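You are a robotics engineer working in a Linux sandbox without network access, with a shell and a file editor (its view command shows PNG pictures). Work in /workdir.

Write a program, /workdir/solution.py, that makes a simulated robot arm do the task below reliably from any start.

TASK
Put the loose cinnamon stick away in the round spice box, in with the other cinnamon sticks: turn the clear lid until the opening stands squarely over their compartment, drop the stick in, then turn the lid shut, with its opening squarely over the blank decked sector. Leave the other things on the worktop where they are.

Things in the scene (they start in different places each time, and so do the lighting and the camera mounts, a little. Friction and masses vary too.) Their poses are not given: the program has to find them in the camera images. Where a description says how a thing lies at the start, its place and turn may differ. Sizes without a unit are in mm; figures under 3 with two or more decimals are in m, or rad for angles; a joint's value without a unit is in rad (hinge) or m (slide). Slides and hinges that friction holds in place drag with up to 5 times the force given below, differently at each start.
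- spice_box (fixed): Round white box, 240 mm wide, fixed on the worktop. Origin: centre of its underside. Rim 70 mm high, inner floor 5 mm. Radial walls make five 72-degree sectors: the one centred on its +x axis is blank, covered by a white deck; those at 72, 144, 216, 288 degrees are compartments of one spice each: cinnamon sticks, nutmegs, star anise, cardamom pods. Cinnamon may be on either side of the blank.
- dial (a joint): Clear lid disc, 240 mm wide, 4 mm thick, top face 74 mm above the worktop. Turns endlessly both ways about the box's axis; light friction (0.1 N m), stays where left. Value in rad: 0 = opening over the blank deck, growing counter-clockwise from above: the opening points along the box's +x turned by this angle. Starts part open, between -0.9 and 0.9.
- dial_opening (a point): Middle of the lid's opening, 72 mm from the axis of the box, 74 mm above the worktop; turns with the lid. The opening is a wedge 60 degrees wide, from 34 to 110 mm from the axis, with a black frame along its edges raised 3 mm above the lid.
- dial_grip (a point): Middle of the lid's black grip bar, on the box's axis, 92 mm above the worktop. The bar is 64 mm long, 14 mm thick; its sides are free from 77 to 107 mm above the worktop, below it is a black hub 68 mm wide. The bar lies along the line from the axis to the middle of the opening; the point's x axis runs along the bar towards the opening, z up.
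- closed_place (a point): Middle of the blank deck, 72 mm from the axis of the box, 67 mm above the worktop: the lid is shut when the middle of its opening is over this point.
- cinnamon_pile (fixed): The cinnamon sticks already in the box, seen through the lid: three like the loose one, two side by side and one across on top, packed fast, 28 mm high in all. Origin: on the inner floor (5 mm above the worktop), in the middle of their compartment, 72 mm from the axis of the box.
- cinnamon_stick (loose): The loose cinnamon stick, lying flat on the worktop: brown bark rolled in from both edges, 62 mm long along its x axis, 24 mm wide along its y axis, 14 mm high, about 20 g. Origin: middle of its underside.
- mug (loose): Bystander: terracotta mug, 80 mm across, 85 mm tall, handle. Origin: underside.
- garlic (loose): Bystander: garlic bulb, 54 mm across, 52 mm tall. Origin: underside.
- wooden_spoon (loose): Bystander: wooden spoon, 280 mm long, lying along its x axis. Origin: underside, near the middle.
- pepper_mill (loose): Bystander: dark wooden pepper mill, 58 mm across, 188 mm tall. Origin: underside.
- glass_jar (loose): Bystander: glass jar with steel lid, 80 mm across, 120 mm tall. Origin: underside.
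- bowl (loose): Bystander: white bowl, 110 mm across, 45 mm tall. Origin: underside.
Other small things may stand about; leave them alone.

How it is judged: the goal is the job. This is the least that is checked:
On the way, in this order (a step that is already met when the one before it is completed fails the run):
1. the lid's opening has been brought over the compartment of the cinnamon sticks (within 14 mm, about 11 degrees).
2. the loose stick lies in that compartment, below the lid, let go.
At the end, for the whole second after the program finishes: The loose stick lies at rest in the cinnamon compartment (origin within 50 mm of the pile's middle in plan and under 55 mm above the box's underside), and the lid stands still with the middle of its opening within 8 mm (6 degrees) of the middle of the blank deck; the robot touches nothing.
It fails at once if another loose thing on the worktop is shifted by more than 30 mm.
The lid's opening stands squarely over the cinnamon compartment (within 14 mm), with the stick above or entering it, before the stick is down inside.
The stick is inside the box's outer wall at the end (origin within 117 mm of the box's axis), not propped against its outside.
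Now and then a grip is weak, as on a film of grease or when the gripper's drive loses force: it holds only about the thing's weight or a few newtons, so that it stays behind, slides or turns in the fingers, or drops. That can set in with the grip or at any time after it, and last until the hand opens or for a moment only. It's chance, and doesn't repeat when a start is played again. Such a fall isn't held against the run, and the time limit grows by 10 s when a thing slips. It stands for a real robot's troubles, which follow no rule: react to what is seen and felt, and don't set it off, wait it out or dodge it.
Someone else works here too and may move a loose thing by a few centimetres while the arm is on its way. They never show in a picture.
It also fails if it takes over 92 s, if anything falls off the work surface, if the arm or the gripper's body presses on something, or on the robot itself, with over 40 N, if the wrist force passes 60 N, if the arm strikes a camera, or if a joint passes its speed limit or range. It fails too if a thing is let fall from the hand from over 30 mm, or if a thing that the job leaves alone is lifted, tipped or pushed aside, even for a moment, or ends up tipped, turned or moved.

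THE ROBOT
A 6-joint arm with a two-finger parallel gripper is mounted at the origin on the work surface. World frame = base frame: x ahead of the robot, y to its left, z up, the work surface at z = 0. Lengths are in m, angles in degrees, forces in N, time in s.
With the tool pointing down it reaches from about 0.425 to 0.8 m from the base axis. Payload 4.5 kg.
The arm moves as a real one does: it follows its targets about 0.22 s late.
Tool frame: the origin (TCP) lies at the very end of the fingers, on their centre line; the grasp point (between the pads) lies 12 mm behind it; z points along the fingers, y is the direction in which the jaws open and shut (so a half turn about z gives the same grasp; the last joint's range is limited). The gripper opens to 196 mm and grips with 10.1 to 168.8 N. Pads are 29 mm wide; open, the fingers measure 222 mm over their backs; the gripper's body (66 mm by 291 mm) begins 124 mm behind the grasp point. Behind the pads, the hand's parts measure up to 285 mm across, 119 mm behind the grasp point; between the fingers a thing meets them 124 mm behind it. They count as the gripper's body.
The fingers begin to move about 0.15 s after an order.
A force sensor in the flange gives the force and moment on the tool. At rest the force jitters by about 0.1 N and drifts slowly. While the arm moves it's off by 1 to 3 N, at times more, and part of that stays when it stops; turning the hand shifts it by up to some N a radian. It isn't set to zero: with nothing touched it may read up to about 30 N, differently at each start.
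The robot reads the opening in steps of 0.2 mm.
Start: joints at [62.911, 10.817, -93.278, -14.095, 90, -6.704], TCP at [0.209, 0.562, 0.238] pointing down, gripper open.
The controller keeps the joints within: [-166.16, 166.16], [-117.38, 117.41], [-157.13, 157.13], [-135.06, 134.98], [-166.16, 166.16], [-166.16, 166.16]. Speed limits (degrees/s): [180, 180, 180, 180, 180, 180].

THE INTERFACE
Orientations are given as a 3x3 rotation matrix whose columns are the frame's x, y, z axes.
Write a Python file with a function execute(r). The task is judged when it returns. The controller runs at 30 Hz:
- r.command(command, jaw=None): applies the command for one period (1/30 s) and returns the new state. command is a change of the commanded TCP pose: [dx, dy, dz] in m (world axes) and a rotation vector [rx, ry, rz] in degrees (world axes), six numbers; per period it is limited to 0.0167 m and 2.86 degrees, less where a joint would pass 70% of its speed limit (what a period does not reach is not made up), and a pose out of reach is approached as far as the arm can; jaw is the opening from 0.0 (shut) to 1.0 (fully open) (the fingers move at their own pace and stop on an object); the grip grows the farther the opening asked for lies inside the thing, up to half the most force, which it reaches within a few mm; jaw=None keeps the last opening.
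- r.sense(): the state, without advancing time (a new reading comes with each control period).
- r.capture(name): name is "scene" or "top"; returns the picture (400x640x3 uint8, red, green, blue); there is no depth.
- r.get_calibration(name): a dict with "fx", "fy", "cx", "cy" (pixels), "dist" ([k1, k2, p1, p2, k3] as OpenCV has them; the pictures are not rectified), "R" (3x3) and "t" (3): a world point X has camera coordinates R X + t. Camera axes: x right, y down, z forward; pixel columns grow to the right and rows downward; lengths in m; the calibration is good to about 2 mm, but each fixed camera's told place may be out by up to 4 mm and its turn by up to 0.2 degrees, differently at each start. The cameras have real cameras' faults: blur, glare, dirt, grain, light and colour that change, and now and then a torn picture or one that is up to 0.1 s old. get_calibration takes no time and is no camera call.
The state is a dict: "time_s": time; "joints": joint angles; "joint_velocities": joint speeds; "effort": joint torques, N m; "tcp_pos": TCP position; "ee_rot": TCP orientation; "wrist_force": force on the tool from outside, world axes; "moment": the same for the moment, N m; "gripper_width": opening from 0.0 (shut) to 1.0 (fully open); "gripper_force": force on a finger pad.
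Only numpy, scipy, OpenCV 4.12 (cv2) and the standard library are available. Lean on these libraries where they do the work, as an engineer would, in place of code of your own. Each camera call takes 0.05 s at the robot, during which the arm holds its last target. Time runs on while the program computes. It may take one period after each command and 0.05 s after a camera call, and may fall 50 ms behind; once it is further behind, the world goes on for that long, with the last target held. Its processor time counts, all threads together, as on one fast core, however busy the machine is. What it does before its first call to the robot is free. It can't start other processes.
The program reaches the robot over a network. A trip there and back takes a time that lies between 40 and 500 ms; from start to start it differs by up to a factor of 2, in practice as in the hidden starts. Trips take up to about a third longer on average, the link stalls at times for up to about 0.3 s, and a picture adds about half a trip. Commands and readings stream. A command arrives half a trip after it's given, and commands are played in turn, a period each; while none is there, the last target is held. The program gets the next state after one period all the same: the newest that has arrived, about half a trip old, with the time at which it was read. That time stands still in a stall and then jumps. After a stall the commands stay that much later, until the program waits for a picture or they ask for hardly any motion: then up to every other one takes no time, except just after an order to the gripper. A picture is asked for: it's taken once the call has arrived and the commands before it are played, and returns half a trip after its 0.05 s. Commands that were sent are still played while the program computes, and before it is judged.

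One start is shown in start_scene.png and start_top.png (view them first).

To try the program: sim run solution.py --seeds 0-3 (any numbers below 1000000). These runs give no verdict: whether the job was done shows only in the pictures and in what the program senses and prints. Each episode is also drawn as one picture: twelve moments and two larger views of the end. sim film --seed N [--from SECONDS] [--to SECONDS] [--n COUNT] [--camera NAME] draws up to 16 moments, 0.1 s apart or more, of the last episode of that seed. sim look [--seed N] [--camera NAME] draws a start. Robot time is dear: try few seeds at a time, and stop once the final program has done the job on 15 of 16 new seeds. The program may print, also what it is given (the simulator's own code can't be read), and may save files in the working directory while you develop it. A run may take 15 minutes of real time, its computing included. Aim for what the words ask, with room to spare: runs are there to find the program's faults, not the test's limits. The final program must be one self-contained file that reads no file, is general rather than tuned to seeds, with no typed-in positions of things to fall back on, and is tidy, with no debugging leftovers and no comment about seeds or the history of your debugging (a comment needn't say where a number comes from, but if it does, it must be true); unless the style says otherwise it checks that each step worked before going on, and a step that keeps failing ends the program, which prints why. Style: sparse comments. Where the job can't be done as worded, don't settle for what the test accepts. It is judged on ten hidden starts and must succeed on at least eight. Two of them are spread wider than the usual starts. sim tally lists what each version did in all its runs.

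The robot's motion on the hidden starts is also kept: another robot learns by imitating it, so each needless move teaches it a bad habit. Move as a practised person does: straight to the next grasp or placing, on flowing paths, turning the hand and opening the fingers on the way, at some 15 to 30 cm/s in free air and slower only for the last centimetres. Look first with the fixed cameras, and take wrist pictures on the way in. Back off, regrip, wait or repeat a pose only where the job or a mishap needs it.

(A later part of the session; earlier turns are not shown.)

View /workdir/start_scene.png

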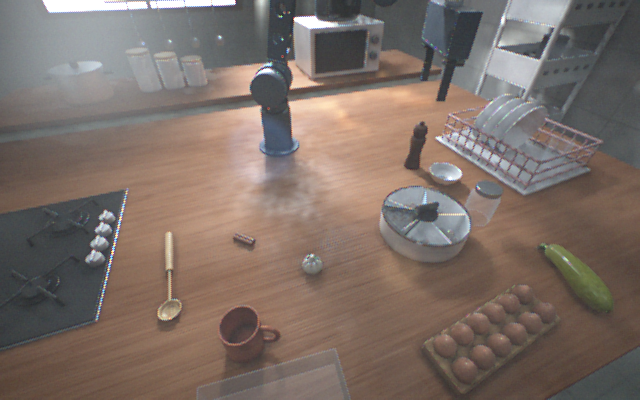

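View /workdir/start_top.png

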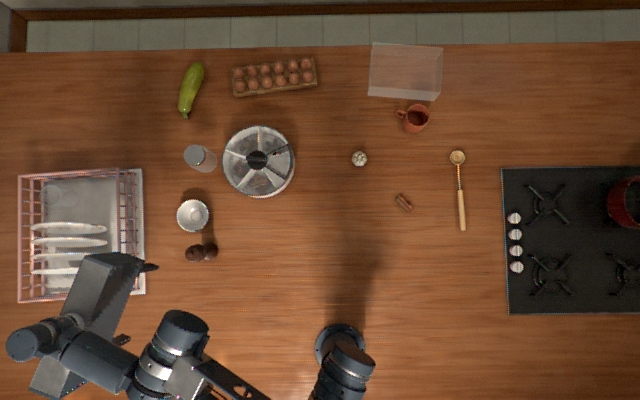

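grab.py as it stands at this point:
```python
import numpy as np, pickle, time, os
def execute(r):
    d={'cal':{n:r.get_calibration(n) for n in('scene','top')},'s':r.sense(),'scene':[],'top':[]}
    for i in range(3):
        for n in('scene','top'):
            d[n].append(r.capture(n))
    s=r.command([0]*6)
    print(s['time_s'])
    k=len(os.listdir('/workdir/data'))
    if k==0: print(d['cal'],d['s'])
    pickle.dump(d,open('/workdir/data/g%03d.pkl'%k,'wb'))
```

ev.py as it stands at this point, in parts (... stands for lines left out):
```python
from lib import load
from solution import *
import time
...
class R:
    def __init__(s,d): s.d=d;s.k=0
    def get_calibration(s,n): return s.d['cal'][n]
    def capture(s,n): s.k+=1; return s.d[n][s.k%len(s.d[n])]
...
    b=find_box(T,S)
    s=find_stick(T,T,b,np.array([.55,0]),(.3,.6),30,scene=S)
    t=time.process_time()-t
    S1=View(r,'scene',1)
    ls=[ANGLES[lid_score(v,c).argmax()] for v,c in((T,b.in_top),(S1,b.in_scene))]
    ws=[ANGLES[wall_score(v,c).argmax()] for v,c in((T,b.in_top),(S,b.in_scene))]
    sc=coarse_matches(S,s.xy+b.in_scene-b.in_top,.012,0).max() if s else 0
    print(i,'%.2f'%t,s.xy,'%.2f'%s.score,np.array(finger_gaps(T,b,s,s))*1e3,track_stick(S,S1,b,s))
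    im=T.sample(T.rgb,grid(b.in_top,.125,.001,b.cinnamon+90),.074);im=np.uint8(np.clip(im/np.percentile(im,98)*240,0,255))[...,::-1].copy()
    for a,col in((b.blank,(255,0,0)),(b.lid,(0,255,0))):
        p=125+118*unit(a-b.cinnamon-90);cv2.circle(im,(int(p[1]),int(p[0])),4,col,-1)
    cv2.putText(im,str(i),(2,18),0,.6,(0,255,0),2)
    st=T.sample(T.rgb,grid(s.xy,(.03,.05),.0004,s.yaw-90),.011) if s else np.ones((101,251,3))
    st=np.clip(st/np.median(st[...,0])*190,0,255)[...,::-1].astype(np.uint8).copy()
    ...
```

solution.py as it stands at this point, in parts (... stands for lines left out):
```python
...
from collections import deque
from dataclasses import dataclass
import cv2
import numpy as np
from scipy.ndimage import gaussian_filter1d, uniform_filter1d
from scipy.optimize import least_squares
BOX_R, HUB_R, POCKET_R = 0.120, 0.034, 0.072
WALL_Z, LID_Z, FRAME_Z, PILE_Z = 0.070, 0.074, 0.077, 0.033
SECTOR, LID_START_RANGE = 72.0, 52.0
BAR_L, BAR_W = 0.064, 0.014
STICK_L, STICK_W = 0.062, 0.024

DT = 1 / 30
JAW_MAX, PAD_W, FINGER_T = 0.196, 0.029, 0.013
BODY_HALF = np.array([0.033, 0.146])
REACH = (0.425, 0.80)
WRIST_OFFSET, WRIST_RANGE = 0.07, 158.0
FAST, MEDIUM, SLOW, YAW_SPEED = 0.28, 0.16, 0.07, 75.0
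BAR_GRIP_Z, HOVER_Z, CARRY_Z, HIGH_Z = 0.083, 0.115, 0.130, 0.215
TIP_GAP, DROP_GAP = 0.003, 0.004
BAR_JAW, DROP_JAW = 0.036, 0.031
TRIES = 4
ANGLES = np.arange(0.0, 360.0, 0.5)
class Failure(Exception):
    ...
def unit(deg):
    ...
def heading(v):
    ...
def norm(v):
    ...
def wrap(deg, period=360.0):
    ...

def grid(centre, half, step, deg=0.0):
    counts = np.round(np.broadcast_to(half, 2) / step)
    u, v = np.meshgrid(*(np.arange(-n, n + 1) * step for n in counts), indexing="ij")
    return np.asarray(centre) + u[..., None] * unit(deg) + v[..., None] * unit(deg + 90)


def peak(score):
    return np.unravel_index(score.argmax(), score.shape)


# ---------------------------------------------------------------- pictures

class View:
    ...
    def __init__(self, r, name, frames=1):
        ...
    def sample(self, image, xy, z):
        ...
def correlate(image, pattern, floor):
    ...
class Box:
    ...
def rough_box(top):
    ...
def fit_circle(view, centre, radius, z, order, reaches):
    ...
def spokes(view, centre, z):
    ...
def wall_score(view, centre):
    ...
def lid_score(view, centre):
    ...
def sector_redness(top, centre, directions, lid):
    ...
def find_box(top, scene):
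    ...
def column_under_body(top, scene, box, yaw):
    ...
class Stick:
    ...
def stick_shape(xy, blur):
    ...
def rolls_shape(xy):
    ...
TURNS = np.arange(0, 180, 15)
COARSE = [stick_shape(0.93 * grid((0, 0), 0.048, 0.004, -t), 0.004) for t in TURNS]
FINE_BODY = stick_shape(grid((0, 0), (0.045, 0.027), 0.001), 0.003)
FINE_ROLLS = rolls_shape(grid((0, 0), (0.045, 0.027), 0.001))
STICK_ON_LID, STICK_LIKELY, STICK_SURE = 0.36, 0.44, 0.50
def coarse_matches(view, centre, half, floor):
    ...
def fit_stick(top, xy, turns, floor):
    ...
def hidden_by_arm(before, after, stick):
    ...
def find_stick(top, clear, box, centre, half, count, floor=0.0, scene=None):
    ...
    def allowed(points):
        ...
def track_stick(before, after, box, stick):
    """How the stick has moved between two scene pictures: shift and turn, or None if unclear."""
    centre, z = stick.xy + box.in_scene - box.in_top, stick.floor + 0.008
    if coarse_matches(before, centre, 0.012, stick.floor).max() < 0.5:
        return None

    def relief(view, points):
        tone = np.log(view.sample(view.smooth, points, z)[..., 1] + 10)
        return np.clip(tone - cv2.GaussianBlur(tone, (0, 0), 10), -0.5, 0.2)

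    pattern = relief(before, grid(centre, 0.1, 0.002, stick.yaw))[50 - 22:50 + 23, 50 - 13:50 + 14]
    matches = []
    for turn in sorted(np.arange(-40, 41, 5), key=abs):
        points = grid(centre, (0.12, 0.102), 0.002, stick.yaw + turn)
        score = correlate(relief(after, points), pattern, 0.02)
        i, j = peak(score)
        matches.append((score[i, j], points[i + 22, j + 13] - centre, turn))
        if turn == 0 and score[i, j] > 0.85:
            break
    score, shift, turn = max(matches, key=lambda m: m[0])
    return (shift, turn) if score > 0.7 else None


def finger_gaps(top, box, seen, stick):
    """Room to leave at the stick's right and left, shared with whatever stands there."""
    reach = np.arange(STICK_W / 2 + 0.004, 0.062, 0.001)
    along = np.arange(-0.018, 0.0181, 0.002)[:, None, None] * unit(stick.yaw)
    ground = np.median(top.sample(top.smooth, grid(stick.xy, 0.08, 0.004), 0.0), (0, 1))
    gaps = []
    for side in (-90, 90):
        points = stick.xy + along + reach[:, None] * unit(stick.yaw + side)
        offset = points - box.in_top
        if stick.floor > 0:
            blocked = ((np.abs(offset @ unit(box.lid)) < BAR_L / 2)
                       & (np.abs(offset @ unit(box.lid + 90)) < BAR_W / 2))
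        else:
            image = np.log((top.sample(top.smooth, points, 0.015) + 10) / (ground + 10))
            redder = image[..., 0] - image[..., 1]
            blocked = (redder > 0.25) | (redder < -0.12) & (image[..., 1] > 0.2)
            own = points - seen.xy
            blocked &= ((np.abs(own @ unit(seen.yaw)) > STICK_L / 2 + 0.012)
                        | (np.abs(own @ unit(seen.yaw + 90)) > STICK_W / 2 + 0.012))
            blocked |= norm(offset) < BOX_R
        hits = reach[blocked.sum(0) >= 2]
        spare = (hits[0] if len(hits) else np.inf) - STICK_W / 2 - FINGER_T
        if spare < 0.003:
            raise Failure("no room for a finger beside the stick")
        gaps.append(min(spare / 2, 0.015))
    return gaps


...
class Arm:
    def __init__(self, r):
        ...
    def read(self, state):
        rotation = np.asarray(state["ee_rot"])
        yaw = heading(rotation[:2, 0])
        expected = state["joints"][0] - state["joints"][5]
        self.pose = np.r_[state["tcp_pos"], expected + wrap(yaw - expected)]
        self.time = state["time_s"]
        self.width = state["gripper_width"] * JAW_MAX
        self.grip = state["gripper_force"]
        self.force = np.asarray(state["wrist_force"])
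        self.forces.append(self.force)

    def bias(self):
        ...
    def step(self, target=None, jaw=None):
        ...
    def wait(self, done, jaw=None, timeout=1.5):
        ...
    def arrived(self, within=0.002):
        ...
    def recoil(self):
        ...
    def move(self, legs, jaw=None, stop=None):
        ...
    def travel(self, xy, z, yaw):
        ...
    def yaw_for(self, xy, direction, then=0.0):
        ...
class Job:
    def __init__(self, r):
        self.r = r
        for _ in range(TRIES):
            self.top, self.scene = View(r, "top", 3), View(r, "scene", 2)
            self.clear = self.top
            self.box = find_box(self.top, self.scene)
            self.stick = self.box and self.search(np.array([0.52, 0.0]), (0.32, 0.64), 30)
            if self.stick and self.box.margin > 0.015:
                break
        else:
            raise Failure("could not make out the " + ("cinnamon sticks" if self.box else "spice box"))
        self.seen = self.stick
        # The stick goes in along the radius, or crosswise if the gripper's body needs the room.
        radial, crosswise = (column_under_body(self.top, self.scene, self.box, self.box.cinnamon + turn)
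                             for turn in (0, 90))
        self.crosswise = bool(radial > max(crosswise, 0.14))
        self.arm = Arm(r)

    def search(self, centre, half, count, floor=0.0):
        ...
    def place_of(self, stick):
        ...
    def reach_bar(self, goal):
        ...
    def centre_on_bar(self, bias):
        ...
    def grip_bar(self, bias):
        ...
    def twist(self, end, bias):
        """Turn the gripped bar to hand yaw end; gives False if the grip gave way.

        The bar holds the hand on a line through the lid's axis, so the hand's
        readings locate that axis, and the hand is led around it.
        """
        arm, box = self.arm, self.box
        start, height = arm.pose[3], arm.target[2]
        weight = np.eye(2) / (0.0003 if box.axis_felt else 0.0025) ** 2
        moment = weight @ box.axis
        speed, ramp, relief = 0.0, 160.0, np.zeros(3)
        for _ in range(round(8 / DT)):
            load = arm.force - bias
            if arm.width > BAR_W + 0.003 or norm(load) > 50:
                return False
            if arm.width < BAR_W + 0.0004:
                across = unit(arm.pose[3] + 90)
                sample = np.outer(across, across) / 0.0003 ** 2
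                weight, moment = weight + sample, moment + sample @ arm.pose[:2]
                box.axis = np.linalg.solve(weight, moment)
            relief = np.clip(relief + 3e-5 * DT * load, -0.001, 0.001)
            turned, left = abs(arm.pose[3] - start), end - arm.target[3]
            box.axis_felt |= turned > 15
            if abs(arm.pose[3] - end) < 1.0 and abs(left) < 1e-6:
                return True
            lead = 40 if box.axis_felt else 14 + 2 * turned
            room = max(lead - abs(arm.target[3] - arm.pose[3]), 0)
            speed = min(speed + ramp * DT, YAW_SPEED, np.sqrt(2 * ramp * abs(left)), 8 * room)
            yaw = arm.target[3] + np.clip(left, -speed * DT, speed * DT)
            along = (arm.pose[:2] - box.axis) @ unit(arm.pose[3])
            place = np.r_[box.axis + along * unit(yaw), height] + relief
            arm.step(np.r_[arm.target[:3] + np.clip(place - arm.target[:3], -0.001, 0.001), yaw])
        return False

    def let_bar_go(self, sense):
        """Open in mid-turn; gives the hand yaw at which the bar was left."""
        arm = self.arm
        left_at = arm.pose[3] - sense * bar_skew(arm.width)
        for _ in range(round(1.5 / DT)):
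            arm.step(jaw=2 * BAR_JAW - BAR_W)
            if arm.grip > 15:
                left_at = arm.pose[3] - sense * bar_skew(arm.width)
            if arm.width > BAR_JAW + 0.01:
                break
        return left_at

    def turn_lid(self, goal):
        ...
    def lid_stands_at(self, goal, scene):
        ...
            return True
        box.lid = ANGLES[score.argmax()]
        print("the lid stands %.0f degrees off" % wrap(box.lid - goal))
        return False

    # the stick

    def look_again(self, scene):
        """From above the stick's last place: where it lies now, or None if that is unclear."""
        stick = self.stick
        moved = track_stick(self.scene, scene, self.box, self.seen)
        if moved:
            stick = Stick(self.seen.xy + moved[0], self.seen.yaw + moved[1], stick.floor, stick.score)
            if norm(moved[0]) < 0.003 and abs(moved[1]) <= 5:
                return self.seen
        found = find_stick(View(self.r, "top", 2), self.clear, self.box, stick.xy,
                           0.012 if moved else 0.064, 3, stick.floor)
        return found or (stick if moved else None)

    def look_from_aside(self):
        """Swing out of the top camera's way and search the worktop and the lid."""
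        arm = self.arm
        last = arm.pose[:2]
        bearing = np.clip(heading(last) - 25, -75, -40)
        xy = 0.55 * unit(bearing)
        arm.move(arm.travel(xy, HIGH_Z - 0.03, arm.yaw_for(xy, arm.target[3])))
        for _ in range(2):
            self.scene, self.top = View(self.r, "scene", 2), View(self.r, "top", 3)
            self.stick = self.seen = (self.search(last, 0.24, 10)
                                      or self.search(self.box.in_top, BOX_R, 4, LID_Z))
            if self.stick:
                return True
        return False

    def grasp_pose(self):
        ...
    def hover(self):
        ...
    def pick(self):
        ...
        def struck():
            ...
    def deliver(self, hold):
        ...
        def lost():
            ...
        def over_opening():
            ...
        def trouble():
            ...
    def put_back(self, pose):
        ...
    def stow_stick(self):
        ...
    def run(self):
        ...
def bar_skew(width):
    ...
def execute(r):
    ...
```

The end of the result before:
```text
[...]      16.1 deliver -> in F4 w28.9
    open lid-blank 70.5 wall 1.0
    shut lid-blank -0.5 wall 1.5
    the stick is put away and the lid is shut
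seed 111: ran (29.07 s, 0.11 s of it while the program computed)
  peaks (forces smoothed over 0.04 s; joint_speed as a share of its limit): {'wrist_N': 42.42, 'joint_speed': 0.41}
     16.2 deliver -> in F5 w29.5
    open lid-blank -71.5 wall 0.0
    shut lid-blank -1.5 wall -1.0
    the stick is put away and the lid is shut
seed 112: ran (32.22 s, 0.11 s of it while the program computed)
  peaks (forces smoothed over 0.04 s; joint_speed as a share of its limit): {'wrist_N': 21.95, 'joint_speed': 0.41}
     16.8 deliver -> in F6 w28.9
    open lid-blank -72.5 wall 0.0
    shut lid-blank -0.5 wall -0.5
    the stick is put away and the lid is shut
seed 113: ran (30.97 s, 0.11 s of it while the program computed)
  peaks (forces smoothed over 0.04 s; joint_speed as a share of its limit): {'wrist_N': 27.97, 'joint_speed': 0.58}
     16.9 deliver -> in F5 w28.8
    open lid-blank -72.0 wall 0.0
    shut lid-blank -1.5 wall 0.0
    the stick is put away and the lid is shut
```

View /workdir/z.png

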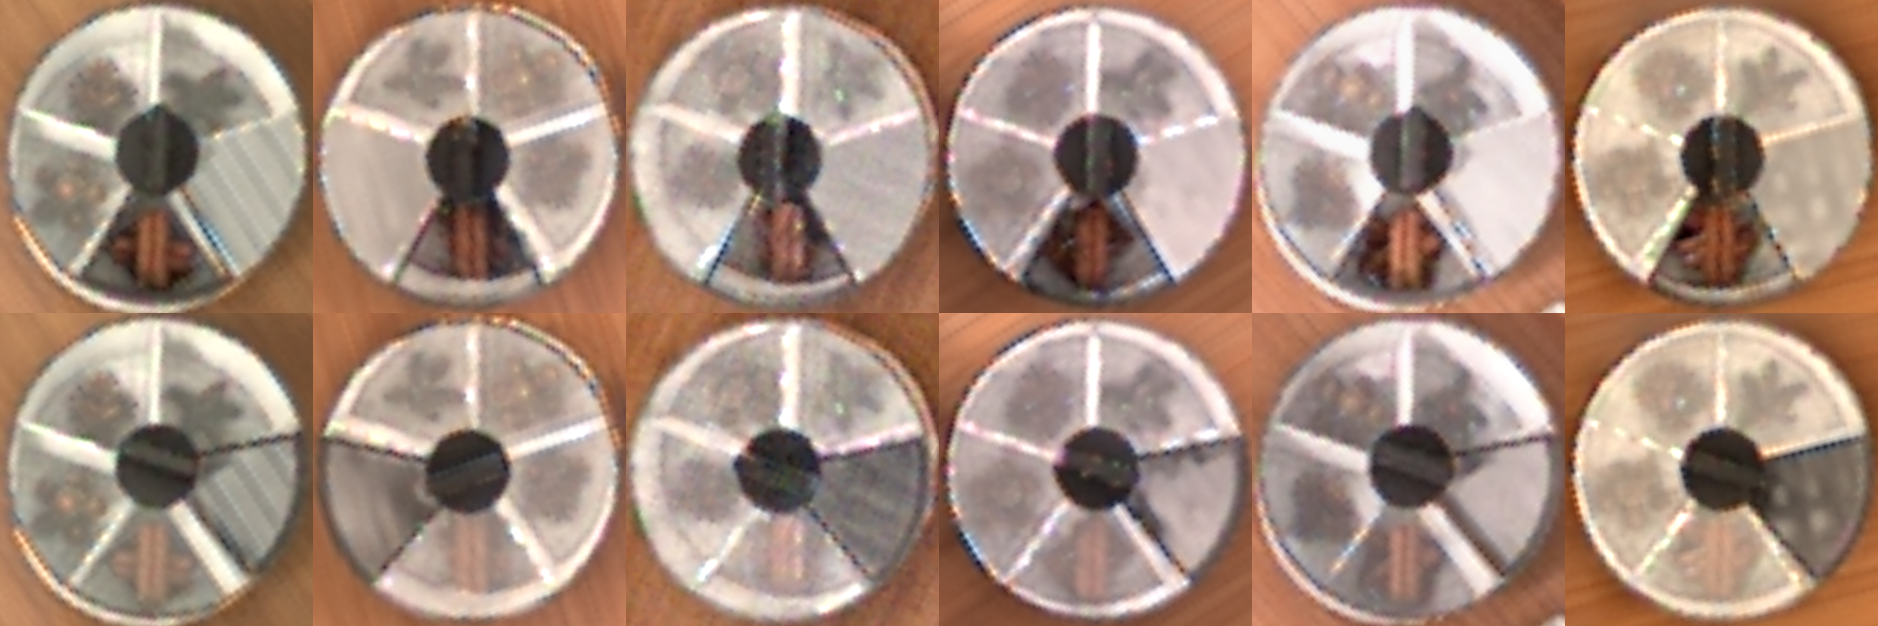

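```bash
cd /workdir; python3 - <<'E'
s=open('solution.py').read()
def rep(a,b):
    global s
    assert s.count(a)==1,a
    s=s.replace(a,b)
rep("abs(left) < 1e-6:\n                return True","abs(left) < 1e-6:\n                return arm.width < BAR_W + 0.001")
a=s.index('    def look_again');b=s.index('    def look_from_aside')
s=s[:a]+'''    def look_again(self, scene):
        """From above the stick's last place: where it lies now, or None if that is unclear."""
        seen = self.seen
        tracked = track_stick(self.scene, scene, self.box, seen)
        if tracked and norm(tracked.xy - seen.xy) < 0.003 and abs(tracked.yaw - seen.yaw) <= 5:
            return seen
        found = find_stick(View(self.r, "top", 2), self.clear, self.box, (tracked or self.stick).xy,
                           0.032 if tracked else 0.064, 3, seen.floor)
        if found:
            return found
        again = track_stick(self.scene, View(self.r, "scene"), self.box, seen)
        if again and norm(again.xy - (tracked or seen).xy) < 0.004:
            return again
        return None

'''+s[b:]
rep('"""How the stick has moved between two scene pictures: shift and turn, or None if unclear."""','"""Follow the stick from one scene picture to a later one; None if that is unclear."""')
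rep("    pattern = relief(before, grid(centre, 0.1, 0.002, stick.yaw))[50 - 22:50 + 23, 50 - 13:50 + 14]\n","    pattern = relief(before, grid(centre, (0.104, 0.086), 0.002, stick.yaw))[30:-30, 30:-30]\n")
a=s.index("        matches.append((score[i, j]");b=s.index("def finger_gaps")
s=s[:a]+'''        shift = points[i + pattern.shape[0] // 2, j + pattern.shape[1] // 2] - centre
        matches.append(Stick(stick.xy + shift, stick.yaw + turn, stick.floor, score[i, j]))
        if turn == 0 and score[i, j] > 0.85:
            break
    best = max(matches, key=lambda match: match.score)
    return best if best.score > 0.7 else None


'''+s[b:]
rep("JAW_MAX, PAD_W","JAW_MAX, PAD_W")
rep("self.box.margin > 0.015","self.box.margin > 0.01")
rep("        self.time = state[\"time_s\"]\n","")
rep('''            raise Failure("could not make out the " + ("cinnamon sticks" if self.box else "spice box"))''',
'''            missing = "cinnamon compartment" if self.stick else "loose stick" if self.box else "spice box"
            raise Failure("could not make out the " + missing)''')
rep("2 * BAR_JAW - BAR_W","BAR_JAW + 0.02")
open('solution.py','w').write(s)
E
sed -i 's/A.time,/self.r.t,/' tail.py
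sed -n '/^def fit_stick/,$p' solution.py; python3 -m pyflakes solution.py 2>&1 | head; awk 'length>110' solution.py
```

```text
def fit_stick(top, xy, turns, floor):
    z = floor + 0.011
    ground = np.median(top.sample(top.smooth, grid(xy, 0.06, 0.004), z), (0, 1))
    fits = []
    for turn in turns:
        points = grid(xy, (0.060, 0.041), 0.001, turn)
        image = np.log((top.sample(top.rgb, points, z) + 10) / (ground + 10))
        grey = cv2.GaussianBlur(image @ np.float32([0.3, 0.5, 0.2]), (0, 0), 1, sigmaY=2.5)
        hue = cv2.GaussianBlur(image @ np.float32([1, -1.4, 0.4]), (0, 0), 2.5)
        ridges, grooves = (cv2.morphologyEx(grey, op, np.ones((1, 11)))
                           for op in (cv2.MORPH_TOPHAT, cv2.MORPH_BLACKHAT))
        detail = np.clip(ridges - grooves, -0.14, 0.14)
        # Deep shadow on the wood is as red as the bark.
        lit = 1 if floor > 0 else np.clip((cv2.GaussianBlur(grey, (0, 0), 2) + 0.65) / 0.25, 0, 1)
        texture = cv2.GaussianBlur(np.abs(detail), (0, 0), 2)
        score = (0.10 * correlate(np.clip(-grey, -0.03, 0.2), FINE_BODY, 0.04)
                 + 0.24 * correlate(lit * np.clip(hue, -0.02, 0.1), FINE_BODY, 0.015)
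                 + 0.15 * correlate(texture, FINE_BODY, 0.008)
                 + 0.51 * correlate(detail, FINE_ROLLS, 0.02))
        i, j = peak(score)
        middle = points[i + FINE_BODY.shape[0] // 2, j + FINE_BODY.shape[1] // 2]
        fits.append(Stick(middle, turn, floor, score[i, j]))
    return max(fits, key=lambda fit: fit.score)


def hidden_by_arm(before, after, stick):
    """Whether the grey arm has come in front of the stick or its surroundings."""
    points = grid(stick.xy, (0.05, 0.028), 0.002, stick.yaw)
    was, now = (np.log(view.sample(view.smooth, points, stick.floor + 0.008) + 5) @ np.float32([1, 0, -1])
                for view in (before, after))
    worktop = np.median(before.sample(before.smooth, grid(stick.xy, 0.25, 0.01), 0.0), (0, 1)) + 5
    warm = np.log(worktop[0] / worktop[2])
    return np.mean((was > 0.6 * warm) & (now < 0.25 * warm)) > 0.02


def find_stick(top, clear, box, centre, half, count, floor=0.0, scene=None):
    """The stick among up to count candidates around centre, on the worktop or on the lid.

    clear is a top picture without the arm over the work.
    """
    xy = grid(centre, half, 0.004)
    match = coarse_matches(top, centre, half, floor)
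    if scene is not None:
        second = coarse_matches(scene, centre + box.in_scene - box.in_top, half, floor)
        match += 0.4 * np.array([cv2.dilate(m, np.ones((3, 3))) for m in second])

    def allowed(points):
        offset = points - box.in_top
        if floor > 0:
            over_opening = (np.abs(wrap(heading(offset) - box.lid)) < 27) & (norm(offset) > HUB_R)
            return (norm(offset) < BOX_R) & ~over_opening
        return (norm(offset) > BOX_R) & (norm(points) > REACH[0] - 0.05) & (norm(points) < REACH[1] + 0.02)

    best = np.float32(match.max(0) * allowed(xy))
    peaks = np.argwhere((best == cv2.dilate(best, np.ones((9, 9)))) & (best > 0))
    fits = []
    for i, j in peaks[np.argsort(-best[tuple(peaks.T)])[:count]]:
        turns = TURNS[match[:, i, j].argmax()] + np.arange(-24, 25, 8)
        fit = fit_stick(top, xy[i, j], turns, floor)
        if allowed(fit.xy) and not hidden_by_arm(clear, top, fit):
            fits.append(fit)
            if fit.score > STICK_SURE:
                break
    if not fits:
        return None
    rough = max(fits, key=lambda fit: fit.score)
    stick = fit_stick(top, rough.xy, rough.yaw + np.arange(-8, 9, 2), floor)
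    return stick if stick.score > (STICK_ON_LID if floor > 0 else STICK_LIKELY) else None


def track_stick(before, after, box, stick):
    """Follow the stick from one scene picture to a later one; None if that is unclear."""
    centre, z = stick.xy + box.in_scene - box.in_top, stick.floor + 0.008
    if coarse_matches(before, centre, 0.012, stick.floor).max() < 0.5:
        return None

    def relief(view, points):
        tone = np.log(view.sample(view.smooth, points, z)[..., 1] + 10)
        return np.clip(tone - cv2.GaussianBlur(tone, (0, 0), 10), -0.5, 0.2)

    pattern = relief(before, grid(centre, (0.104, 0.086), 0.002, stick.yaw))[30:-30, 30:-30]
    matches = []
    for turn in sorted(np.arange(-40, 41, 5), key=abs):
        points = grid(centre, (0.12, 0.102), 0.002, stick.yaw + turn)
        score = correlate(relief(after, points), pattern, 0.02)
        i, j = peak(score)
        shift = points[i + pattern.shape[0] // 2, j + pattern.shape[1] // 2] - centre
        matches.append(Stick(stick.xy + shift, stick.yaw + turn, stick.floor, score[i, j]))
        if turn == 0 and score[i, j] > 0.85:
            break
    best = max(matches, key=lambda match: match.score)
    return best if best.score > 0.7 else None


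def finger_gaps(top, box, seen, stick):
    """Room to leave at the stick's right and left, shared with whatever stands there."""
    reach = np.arange(STICK_W / 2 + 0.004, 0.062, 0.001)
    along = np.arange(-0.018, 0.0181, 0.002)[:, None, None] * unit(stick.yaw)
    ground = np.median(top.sample(top.smooth, grid(stick.xy, 0.08, 0.004), 0.0), (0, 1))
    gaps = []
    for side in (-90, 90):
        points = stick.xy + along + reach[:, None] * unit(stick.yaw + side)
        offset = points - box.in_top
        if stick.floor > 0:
            blocked = ((np.abs(offset @ unit(box.lid)) < BAR_L / 2)
                       & (np.abs(offset @ unit(box.lid + 90)) < BAR_W / 2))
        else:
            image = np.log((top.sample(top.smooth, points, 0.015) + 10) / (ground + 10))
            redder = image[..., 0] - image[..., 1]
            blocked = (redder > 0.25) | (redder < -0.12) & (image[..., 1] > 0.2)
            own = points - seen.xy
            blocked &= ((np.abs(own @ unit(seen.yaw)) > STICK_L / 2 + 0.012)
                        | (np.abs(own @ unit(seen.yaw + 90)) > STICK_W / 2 + 0.012))
            blocked |= norm(offset) < BOX_R
        hits = reach[blocked.sum(0) >= 2]
        spare = (hits[0] if len(hits) else np.inf) - STICK_W / 2 - FINGER_T
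        if spare < 0.003:
            raise Failure("no room for a finger beside the stick")
        gaps.append(min(spare / 2, 0.015))
    return gaps


# ---------------------------------------------------------------- the arm

class Arm:
    def __init__(self, r):
        self.r = r
        self.forces = deque(maxlen=9)
        self.read(r.sense())
        self.target = self.pose.copy()

    def read(self, state):
        rotation = np.asarray(state["ee_rot"])
        yaw = heading(rotation[:2, 0])
        expected = state["joints"][0] - state["joints"][5]
        self.pose = np.r_[state["tcp_pos"], expected + wrap(yaw - expected)]
        self.width = state["gripper_width"] * JAW_MAX
        self.grip = state["gripper_force"]
        self.force = np.asarray(state["wrist_force"])
        self.forces.append(self.force)

    def bias(self):
        return np.median(self.forces, 0)

    def step(self, target=None, jaw=None):
        change = np.zeros(4) if target is None else target - self.target
        self.target = self.target + change
        self.read(self.r.command([*change[:3], 0, 0, change[3]], None if jaw is None else jaw / JAW_MAX))

    def wait(self, done, jaw=None, timeout=1.5):
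        for _ in range(round(timeout / DT)):
            self.step(jaw=jaw)
            if done():
                return True
        return False

    def arrived(self, within=0.002):
        return norm(self.pose[:3] - self.target[:3]) < within

    def recoil(self):
        while self.target[2] < self.pose[2] - 1e-4:
            self.step(self.target + [0, 0, min(self.pose[2] - self.target[2], 0.016), 0])

    def move(self, legs, jaw=None, stop=None):
        """Flow through legs of (xy, z, yaw, speed); gives False if stop() ended the move."""
        points, times = [self.target], [0.0]
        for xy, z, yaw, speed in legs:
            point = np.r_[xy, z, yaw]
            change = point - points[-1]
            times.append(times[-1] + max(norm(change[:3]) / speed, abs(change[3]) / YAW_SPEED, 1e-3))
            points.append(point)
        points = np.array(points)
        window = np.hanning(13)[1:-1]
        clock = np.arange(1 - len(window), times[-1] / DT + len(window)) * DT
        path = np.stack([np.interp(clock, times, column) for column in points.T], 1)
        nearest = min(REACH[0] + 0.01, norm(points[:, :2]).min())
        path[:, :2] *= np.maximum(nearest / norm(path[:, :2]), 1)[:, None]
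        path = np.stack([np.convolve(column, window / window.sum(), "valid") for column in path.T], 1)
        for target in path[1:]:
            self.step(target, jaw(target) if callable(jaw) else jaw)
            if stop and stop():
                return False
        return True

    def travel(self, xy, z, yaw):
        """Legs that rise clear of the box and its neighbours, then cross to above xy."""
        here, turn = self.target[:2], self.target[3]
        rise = [(here, CARRY_Z, turn, MEDIUM)] if self.target[2] < HOVER_Z - 0.005 else []
        return rise + [(xy, z, yaw, FAST)]

    def yaw_for(self, xy, direction, then=0.0):
        """The nearest hand yaw along direction that leaves the wrist room to turn on by then."""
        base = heading(xy) - np.degrees(np.arcsin(WRIST_OFFSET / norm(xy)))
        options = base + wrap(direction - base, 180) + np.array([-180, 0, 180])
        fitting = [y for y in options if max(abs(y - base), abs(y + then - base)) < WRIST_RANGE]
        return min(fitting, key=lambda y: abs(y - self.target[3]))


# ---------------------------------------------------------------- the job

class Job:
    def __init__(self, r):
        self.r = r
        for _ in range(TRIES):
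            self.top, self.scene = View(r, "top", 3), View(r, "scene", 2)
            self.clear = self.top
            self.box = find_box(self.top, self.scene)
            self.stick = self.box and self.search(np.array([0.52, 0.0]), (0.32, 0.64), 30)
            if self.stick and self.box.margin > 0.01:
                break
        else:
            missing = "cinnamon compartment" if self.stick else "loose stick" if self.box else "spice box"
            raise Failure("could not make out the " + missing)
        self.seen = self.stick
        # The stick goes in along the radius, or crosswise if the gripper's body needs the room.
        radial, crosswise = (column_under_body(self.top, self.scene, self.box, self.box.cinnamon + turn)
                             for turn in (0, 90))
        self.crosswise = bool(radial > max(crosswise, 0.14))
        self.arm = Arm(r)

    def search(self, centre, half, count, floor=0.0):
        return find_stick(self.top, self.clear, self.box, centre, half, count, floor, self.scene)

    def place_of(self, stick):
        """Where the stick is for the arm: the top camera's error is known from the lid's axis."""
        return stick.xy + self.box.axis - self.box.in_top

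    # the lid

    def reach_bar(self, goal):
        arm, box = self.arm, self.box
        yaw = arm.yaw_for(box.axis, box.lid, wrap(goal - box.lid))
        away = arm.target[:2] - box.axis
        if arm.target[2] < FRAME_Z and norm(away) < BOX_R and abs(yaw - arm.target[3]) < 3:
            # From the opening, the fingers slide on along the bar.
            legs = [(arm.target[:2], 0.097, yaw, MEDIUM), (box.axis, BAR_GRIP_Z + 0.002, yaw, 0.13)]
            arm.move(legs)
            arm.wait(lambda: arm.arrived(0.005))
            return
        if arm.target[2] > HIGH_Z and norm(away) > 0.15:
            share = 1 - 0.1 / (norm(away) + 0.1)
            legs = [(box.axis + 0.1 * away / norm(away), HIGH_Z,
                     arm.target[3] + share * (yaw - arm.target[3]), FAST),
                    (box.axis, CARRY_Z + 0.005, yaw, 0.22)]
        else:
            legs = arm.travel(box.axis, CARRY_Z, yaw)
        low = arm.target[2] < FRAME_Z
        arm.move(legs + [(box.axis, BAR_GRIP_Z, yaw, 0.11)],
                 lambda target: None if low and target[2] < BAR_GRIP_Z else BAR_JAW)

    def centre_on_bar(self, bias):
        """Close gently until a finger feels the bar, and move the hand's middle onto it."""
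        arm, box = self.arm, self.box
        across = unit(arm.target[3] + 90)
        jaw = BAR_W + 0.010
        for _ in range(round(4 / DT)):
            slack = arm.width - BAR_W
            push = (arm.force - bias)[:2] @ across
            if abs(push) > 2.5 and arm.grip > 0.8:
                middle = arm.pose[:2] @ across + np.sign(push) * max(slack, 0) / 2
                shift = across * (middle - arm.target[:2] @ across)
                box.axis = box.axis + shift
                arm.step(arm.target + [*shift, 0, 0], arm.width + 0.002)
                arm.wait(lambda: abs(arm.pose[:2] @ across - middle) < max(0.0005, slack / 4), timeout=0.8)
                return
            if slack < 0.0016:
                return
            if slack < 0.014:
                jaw = min(jaw, max(jaw - 0.005 * DT, arm.width - 0.003))
            arm.step(jaw=jaw)

    def grip_bar(self, bias):
        arm = self.arm
        if not self.box.axis_felt:
            self.centre_on_bar(bias)
        return arm.wait(lambda: arm.width < BAR_W + 0.0015 and arm.grip > 20, BAR_W - 0.003, 1.2)

    def twist(self, end, bias):
        """Turn the gripped bar to hand yaw end; gives False if the grip gave way.

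        The bar holds the hand on a line through the lid's axis, so the hand's
        readings locate that axis, and the hand is led around it.
        """
        arm, box = self.arm, self.box
        start, height = arm.pose[3], arm.target[2]
        weight = np.eye(2) / (0.0003 if box.axis_felt else 0.0025) ** 2
        moment = weight @ box.axis
        speed, ramp, relief = 0.0, 160.0, np.zeros(3)
        for _ in range(round(8 / DT)):
            load = arm.force - bias
            if arm.width > BAR_W + 0.003 or norm(load) > 50:
                return False
            if arm.width < BAR_W + 0.0004:
                across = unit(arm.pose[3] + 90)
                sample = np.outer(across, across) / 0.0003 ** 2
                weight, moment = weight + sample, moment + sample @ arm.pose[:2]
                box.axis = np.linalg.solve(weight, moment)
            relief = np.clip(relief + 3e-5 * DT * load, -0.001, 0.001)
            turned, left = abs(arm.pose[3] - start), end - arm.target[3]
            box.axis_felt |= turned > 15
            if abs(arm.pose[3] - end) < 1.0 and abs(left) < 1e-6:
                return arm.width < BAR_W + 0.001
            lead = 40 if box.axis_felt else 14 + 2 * turned
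            room = max(lead - abs(arm.target[3] - arm.pose[3]), 0)
            speed = min(speed + ramp * DT, YAW_SPEED, np.sqrt(2 * ramp * abs(left)), 8 * room)
            yaw = arm.target[3] + np.clip(left, -speed * DT, speed * DT)
            along = (arm.pose[:2] - box.axis) @ unit(arm.pose[3])
            place = np.r_[box.axis + along * unit(yaw), height] + relief
            arm.step(np.r_[arm.target[:3] + np.clip(place - arm.target[:3], -0.001, 0.001), yaw])
        return False

    def let_bar_go(self, sense):
        """Open in mid-turn; gives the hand yaw at which the bar was left."""
        arm = self.arm
        left_at = arm.pose[3] - sense * bar_skew(arm.width)
        for _ in range(round(1.5 / DT)):
            arm.step(jaw=BAR_JAW + 0.02)
            if arm.grip > 15:
                left_at = arm.pose[3] - sense * bar_skew(arm.width)
            if arm.width > BAR_JAW + 0.01:
                break
        return left_at

    def turn_lid(self, goal):
        arm, box = self.arm, self.box
        self.reach_bar(goal)
        for _ in range(TRIES):
            yaw, lid, bias = arm.target[3], box.lid, arm.bias()
            turn = wrap(goal - lid)
            if not self.grip_bar(bias):
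                print("no firm grip on the lid's bar")
            elif self.twist(yaw + turn, bias):
                box.lid = goal
                arm.wait(lambda: arm.width > BAR_W + 0.002, BAR_JAW)
                return
            else:
                print("the grip on the lid's bar gave way")
                box.lid = lid + self.let_bar_go(np.sign(turn)) - yaw
            arm.wait(lambda: arm.width > BAR_JAW - 0.002, max(BAR_JAW, arm.width))
            arm.move([(box.axis, BAR_GRIP_Z, yaw + box.lid - lid, SLOW)])
            arm.wait(lambda: abs(arm.pose[3] - arm.target[3]) < 2)
        raise Failure("could not turn the lid")

    def lid_stands_at(self, goal, scene):
        """Check the lid in a scene picture; a doubt is settled with both cameras."""
        box = self.box
        score = lid_score(scene, box.in_scene)
        near = np.abs(wrap(ANGLES - goal)) < 4
        if score[near].max() > 0.8 * score.max():
            return True
        score = (lid_score(View(self.r, "scene", 2), box.in_scene)
                 + lid_score(View(self.r, "top"), box.in_top))
        if score[near].max() > 0.7 * score.max():
            return True
        box.lid = ANGLES[score.argmax()]
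        print("the lid stands %.0f degrees off" % wrap(box.lid - goal))
        return False

    # the stick

    def look_again(self, scene):
        """From above the stick's last place: where it lies now, or None if that is unclear."""
        seen = self.seen
        tracked = track_stick(self.scene, scene, self.box, seen)
        if tracked and norm(tracked.xy - seen.xy) < 0.003 and abs(tracked.yaw - seen.yaw) <= 5:
            return seen
        found = find_stick(View(self.r, "top", 2), self.clear, self.box, (tracked or self.stick).xy,
                           0.032 if tracked else 0.064, 3, seen.floor)
        if found:
            return found
        again = track_stick(self.scene, View(self.r, "scene"), self.box, seen)
        if again and norm(again.xy - (tracked or seen).xy) < 0.004:
            return again
        return None

    def look_from_aside(self):
        """Swing out of the top camera's way and search the worktop and the lid."""
        arm = self.arm
        last = arm.pose[:2]
        bearing = np.clip(heading(last) - 25, -75, -40)
        xy = 0.55 * unit(bearing)
        arm.move(arm.travel(xy, HIGH_Z - 0.03, arm.yaw_for(xy, arm.target[3])))
        for _ in range(2):
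            self.scene, self.top = View(self.r, "scene", 2), View(self.r, "top", 3)
            self.stick = self.seen = (self.search(last, 0.24, 10)
                                      or self.search(self.box.in_top, BOX_R, 4, LID_Z))
            if self.stick:
                return True
        return False

    def grasp_pose(self):
        stick = self.stick
        right, left = finger_gaps(self.top, self.box, self.seen, stick)
        xy = self.place_of(stick) + (left - right) / 2 * unit(stick.yaw + 90)
        return xy, self.arm.yaw_for(xy, stick.yaw), STICK_W + left + right

    def hover(self):
        xy, yaw, jaw = self.grasp_pose()
        self.arm.move(self.arm.travel(xy, HOVER_Z + self.stick.floor, yaw),
                      lambda target: jaw if target[2] > 0.11 else None)

    def pick(self):
        """Take the stick; gives the opening that holds it, or None."""
        arm, floor = self.arm, self.stick.floor
        xy, yaw, jaw = self.grasp_pose()
        z = FRAME_Z + 0.001 if floor > 0 else TIP_GAP
        legs = [(xy, z + 0.03, yaw, MEDIUM), (xy, z, yaw, SLOW)]
        if norm(xy - arm.target[:2]) > 0.004 or abs(yaw - arm.target[3]) > 8:
            legs = [(xy, HOVER_Z + floor - 0.012, yaw, 0.22)] + legs
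        bias = arm.bias()

        def struck():
            return (arm.force - bias)[2] > 12

        if arm.move(legs, jaw, struck):
            arm.wait(lambda: arm.arrived(0.008) or struck())
        if struck():
            arm.recoil()
            print("the fingers struck something beside the stick")
            return None
        arm.wait(lambda: arm.width < 0.011 or arm.grip > 15 and arm.width < STICK_W + 0.002, 0.009, 0.9)
        if not 0.011 < arm.width < STICK_W + 0.006:
            print("the fingers missed the stick")
            arm.wait(lambda: arm.width > jaw - 0.01, jaw)
            return None
        return min(arm.width - 0.0015, STICK_W - 0.0005)

    def deliver(self, hold):
        """Carry the stick over and lower it onto the pile; gives "in", "lost" or "blocked"."""
        arm, box = self.arm, self.box
        if self.crosswise:
            xy = box.axis + (POCKET_R + 0.004) * unit(box.cinnamon)
            yaw = arm.yaw_for(xy, box.cinnamon + 90)
        else:
            xy = box.axis + POCKET_R * unit(box.cinnamon)
            yaw = arm.yaw_for(xy, box.cinnamon, wrap(box.blank - box.cinnamon))
        z = PILE_Z + DROP_GAP + arm.target[2] - self.stick.floor
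        legs = arm.travel(xy, CARRY_Z, yaw) + [(xy, 0.095, yaw, 0.13), (xy, z, yaw, SLOW)]
        bias = arm.bias()

        def lost():
            return arm.width < hold + 0.0003 and arm.grip < 3

        def over_opening():
            return norm(arm.pose[:2] - xy) < 0.004

        def trouble():
            nonlocal bias
            if arm.pose[2] > 0.092 or not over_opening():
                bias = arm.bias()
                return lost()
            return lost() or (arm.force - bias)[2] > 8

        if arm.move(legs, hold, trouble):
            arm.wait(lambda: arm.arrived(0.005) or trouble())
        if lost():
            print("the stick slipped out of the fingers")
            return "in" if over_opening() and arm.pose[2] < FRAME_Z else "lost"
        if trouble():
            height = arm.pose[2]
            arm.recoil()
            if height > z + 0.012:
                print("the stick caught on its way in")
                return "blocked"
        if not arm.wait(lambda: arm.width > DROP_JAW - 0.003, DROP_JAW):
            raise Failure("the fingers did not let go of the stick")
        return "in"

    def put_back(self, pose):
        arm = self.arm
        xy, z, yaw = pose[:2], pose[2], pose[3]
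        arm.move(arm.travel(xy, CARRY_Z, yaw) + [(xy, z + 0.04, yaw, MEDIUM), (xy, z + 0.008, yaw, 0.04)])
        arm.wait(arm.arrived)
        arm.wait(lambda: arm.width > DROP_JAW, BAR_JAW)

    def stow_stick(self):
        arm, box = self.arm, self.box
        just_seen = False
        for _ in range(TRIES + 1):
            self.hover()
            if not just_seen:
                scene = View(self.r, "scene")
                if not self.lid_stands_at(box.cinnamon, scene):
                    self.turn_lid(box.cinnamon)
                    continue
                self.stick = self.look_again(scene)
                if self.stick is None:
                    if not self.look_from_aside():
                        raise Failure("lost sight of the stick")
                    self.hover()
            just_seen = False
            hold = self.pick()
            if hold is None:
                continue
            source = arm.target.copy()
            outcome = self.deliver(hold)
            if outcome == "in":
                return
            if outcome == "blocked":
                self.put_back(source)
            elif norm(arm.pose[:2] - source[:2]) > 0.03:
                near_opening = norm(arm.pose[:2] - box.axis - POCKET_R * unit(box.cinnamon)) < 0.09
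                just_seen = self.look_from_aside()
                if not just_seen:
                    if not near_opening:
                        raise Failure("lost sight of the stick")
                    print("it is neither on the worktop nor on the lid: taken to be in the box")
                    return
        raise Failure("could not get the stick into the box")

    def run(self):
        arm, box = self.arm, self.box
        self.turn_lid(box.cinnamon)
        self.stow_stick()
        for _ in range(TRIES):
            self.turn_lid(box.blank)
            arm.move([(arm.target[:2], 0.19, arm.target[3], 0.2)])
            if self.lid_stands_at(box.blank, View(self.r, "scene")):
                return
        raise Failure("the lid does not stay shut")


def bar_skew(width):
    """The angle at which the lid's bar holds the pads this far apart."""
    skews = np.radians(np.arange(0, 60))
    return np.degrees(np.interp(width, BAR_W / np.cos(skews) + PAD_W * np.tan(skews), skews))


def execute(r):
    try:
        Job(r).run()
        print("the stick is put away and the lid is shut")
    except Failure as failure:
        print("stopped:", failure)
```

```bash
cd /workdir; python3 - <<'E'
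s=open('solution.py').read()
a=s.index("    gaps = []\n");b=s.index("# ---------------------------------------------------------------- the arm")
s=s[:a]+'''
    def spare(blocked):
        return min(reach[blocked.sum(0) >= 2], default=np.inf) - STICK_W / 2 - FINGER_T

    gaps = []
    for side in (-90, 90):
        points = stick.xy + along + reach[:, None] * unit(stick.yaw + side)
        offset = points - box.in_top
        if stick.floor > 0:
            solid = doubtful = within(offset, box.lid, BAR_L / 2, BAR_W / 2)
        else:
            image = np.log((top.sample(top.smooth, points, 0.015) + 10) / (ground + 10))
            redder, brighter = image[..., 0] - image[..., 1], image[..., 1]
            other = ~within(points - seen.xy, seen.yaw, STICK_L / 2 + 0.012, STICK_W / 2 + 0.012)
            solid = (norm(offset) < BOX_R) | (other & (redder < -0.2) & (brighter > 0.4))
            doubtful = other & ((redder > 0.25) | ((redder < -0.12) & (brighter > 0.2)))
        if spare(solid) < 0.003:
            raise Failure("no room for a finger beside the stick")
        gaps.append(min(spare(solid) / 2, max(spare(doubtful) / 2, 0.006), 0.015))
    return gaps


'''+s[b:]
s=s.replace('''def peak(score)''','''def within(offset, deg, half_length, half_width):
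    return (np.abs(offset @ unit(deg)) < half_length) & (np.abs(offset @ unit(deg + 90)) < half_width)


def peak(score)''')
a=s.index("def bar_skew");b=s.index("def execute");h=s[a:b];s=s[:a]+s[b:]
s=s.replace("class Job:",h+"class Job:")
open('solution.py','w').write(s)
E
sed -i 's/,track_stick(S,S1,b,s))/)/' ev.py; OMP_NUM_THREADS=1 python3 ev.py | grep -v '\[15. 15.\]'; sim run solution.py --seeds 200-207 | grep -v printed
```

```text
15 0.17 [ 0.58 -0.1 ] 0.66 [ 9.5 15. ]
28 0.20 [ 0.62 -0.2 ] 0.71 [ 8.5 15. ]
seed 200: ran (23.97 s, 0.12 s of it while the program computed)
  peaks (forces smoothed over 0.04 s; joint_speed as a share of its limit): {'wrist_N': 33.05, 'joint_speed': 0.46}
    the stick is put away and the lid is shut
seed 201: ran (24.67 s, 0.12 s of it while the program computed)
  peaks (forces smoothed over 0.04 s; joint_speed as a share of its limit): {'wrist_N': 8.29, 'joint_speed': 0.41}
    the stick is put away and the lid is shut
seed 202: stopped at 31.51 s: the force at the wrist passed 60 N (31.51 s, 3.4 s of it while the program computed)
  peaks (forces smoothed over 0.04 s; joint_speed as a share of its limit): {'wrist_N': 64.73, 'joint_speed': 0.41}
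    the lid stands 60 degrees off
seed 203: ran (31.71 s, 0.1 s of it while the program computed)
  peaks (forces smoothed over 0.04 s; joint_speed as a share of its limit): {'wrist_N': 19.77, 'joint_speed': 0.43}; upsets: ['cinnamon_stick was moved 23 mm at 17.4 s']
    the grip on the lid's bar gave way
    the stick is put away and the lid is shut
seed 204: ran (24.07 s, 0.12 s of it while the program computed)
  peaks (forces smoothed over 0.04 s; joint_speed as a share of its limit): {'wrist_N': 39.1, 'joint_speed': 0.48}
    the stick is put away and the lid is shut
seed 205: ran (27.28 s, 0.17 s of it while the program computed)
  peaks (forces smoothed over 0.04 s; joint_speed as a share of its limit): {'wrist_N': 36.25, 'joint_speed': 0.41}; upsets: ['cinnamon_stick was moved 21 mm at 12.4 s']
    the stick is put away and the lid is shut
seed 206: ran (24.26 s, 0.11 s of it while the program computed)
  peaks (forces smoothed over 0.04 s; joint_speed as a share of its limit): {'wrist_N': 6.58, 'joint_speed': 0.41}; upsets: ['cinnamon_stick was moved 22 mm at 10.8 s']
    the stick is put away and the lid is shut
seed 207: ran (23.31 s, 0.12 s of it while the program computed)
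  peaks (forces smoothed over 0.04 s; joint_speed as a share of its limit): {'wrist_N': 34.17, 'joint_speed': 0.41}; upsets: ['cinnamon_stick was moved 16 mm at 3.7 s']
    the stick is put away and the lid is shut
seed 200 drawn, picture: /workdir/pics/film_84_200.png
seed 201 drawn, picture: /workdir/pics/film_84_201.png
seed 202 drawn, picture: /workdir/pics/film_84_202.png
seed 203 drawn, picture: /workdir/pics/film_84_203.png
seed 204 drawn, picture: /workdir/pics/film_84_204.png
seed 205 drawn, picture: /workdir/pics/film_84_205.png
seed 206 drawn, picture: /workdir/pics/film_84_206.png
seed 207 drawn, picture: /workdir/pics/film_84_207.png
8 run
```

View /workdir/pics/film_84_202.png

```bash
cd /workdir; sim run grab.py --seeds 202 | tail -1; ls data | tail -1; cat > v10.py <<'E'
from ev import *
d=load()[-1];r=R(d);T,S=View(r,'top',3),View(r,'scene',2);b=find_box(T,S);print(b)
print(find_stick(T,T,b,np.array([.52,0]),(.32,.64),30,scene=S))
for V,c in((T,b.in_top),(S,b.in_scene)):
    l=lid_score(V,c);print(ANGLES[l.argmax()],l.max(),ANGLES[wall_score(V,c).argmax()],wall_score(V,c).max())
o=[cv2.resize(np.uint8(V.rgb),(800,500)) for V in(T,S)]
p=[np.uint8(V.sample(V.rgb,grid(b.in_top,(.125,.2),.0005,180),.074))[:500,:800] for V in(T,S)]
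cv2.imwrite('z.png',np.vstack([np.hstack(o),np.hstack(p)])[...,::-1])
E
python3 v10.py
```

View /workdir/z.png

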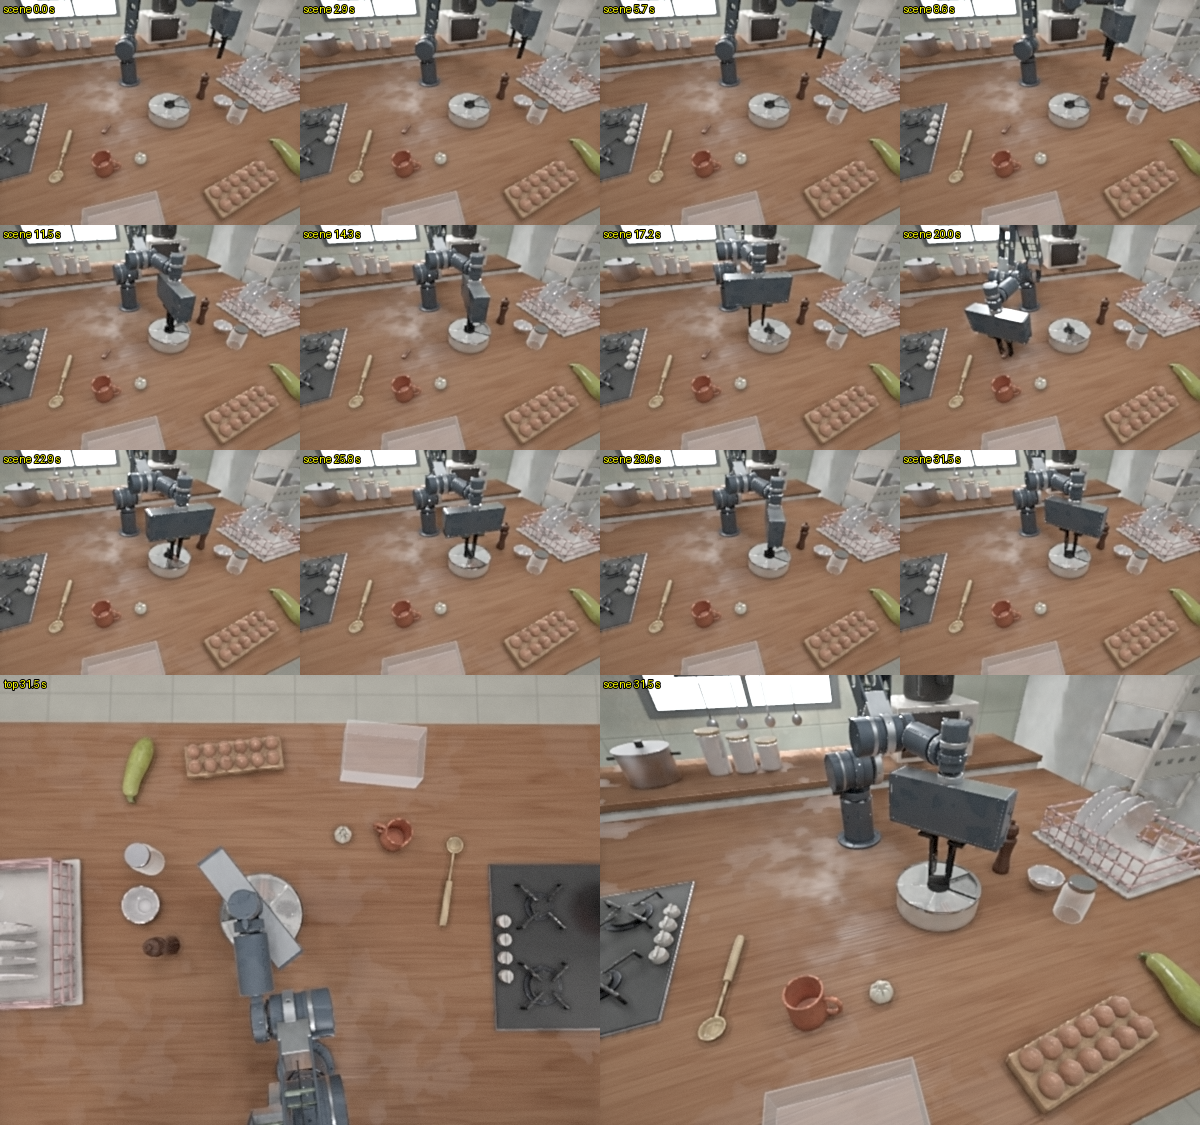

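```text
1 run
g040.pkl
Box(axis=array([0.46, 0.13]), in_top=array([0.46, 0.13]), in_scene=array([0.46, 0.12]), lid=np.float64(88.0), blank=np.float64(70.0), cinnamon=np.float64(-2.0), margin=np.float64(0.06831414285665324), axis_felt=False)
Stick(xy=array([ 0.46, -0.24]), yaw=np.int64(142), floor=0.0, score=np.float32(0.46537337))
88.0 1.4868833 34.0 0.026475575
86.0 0.4359478 33.0 0.009122101
```

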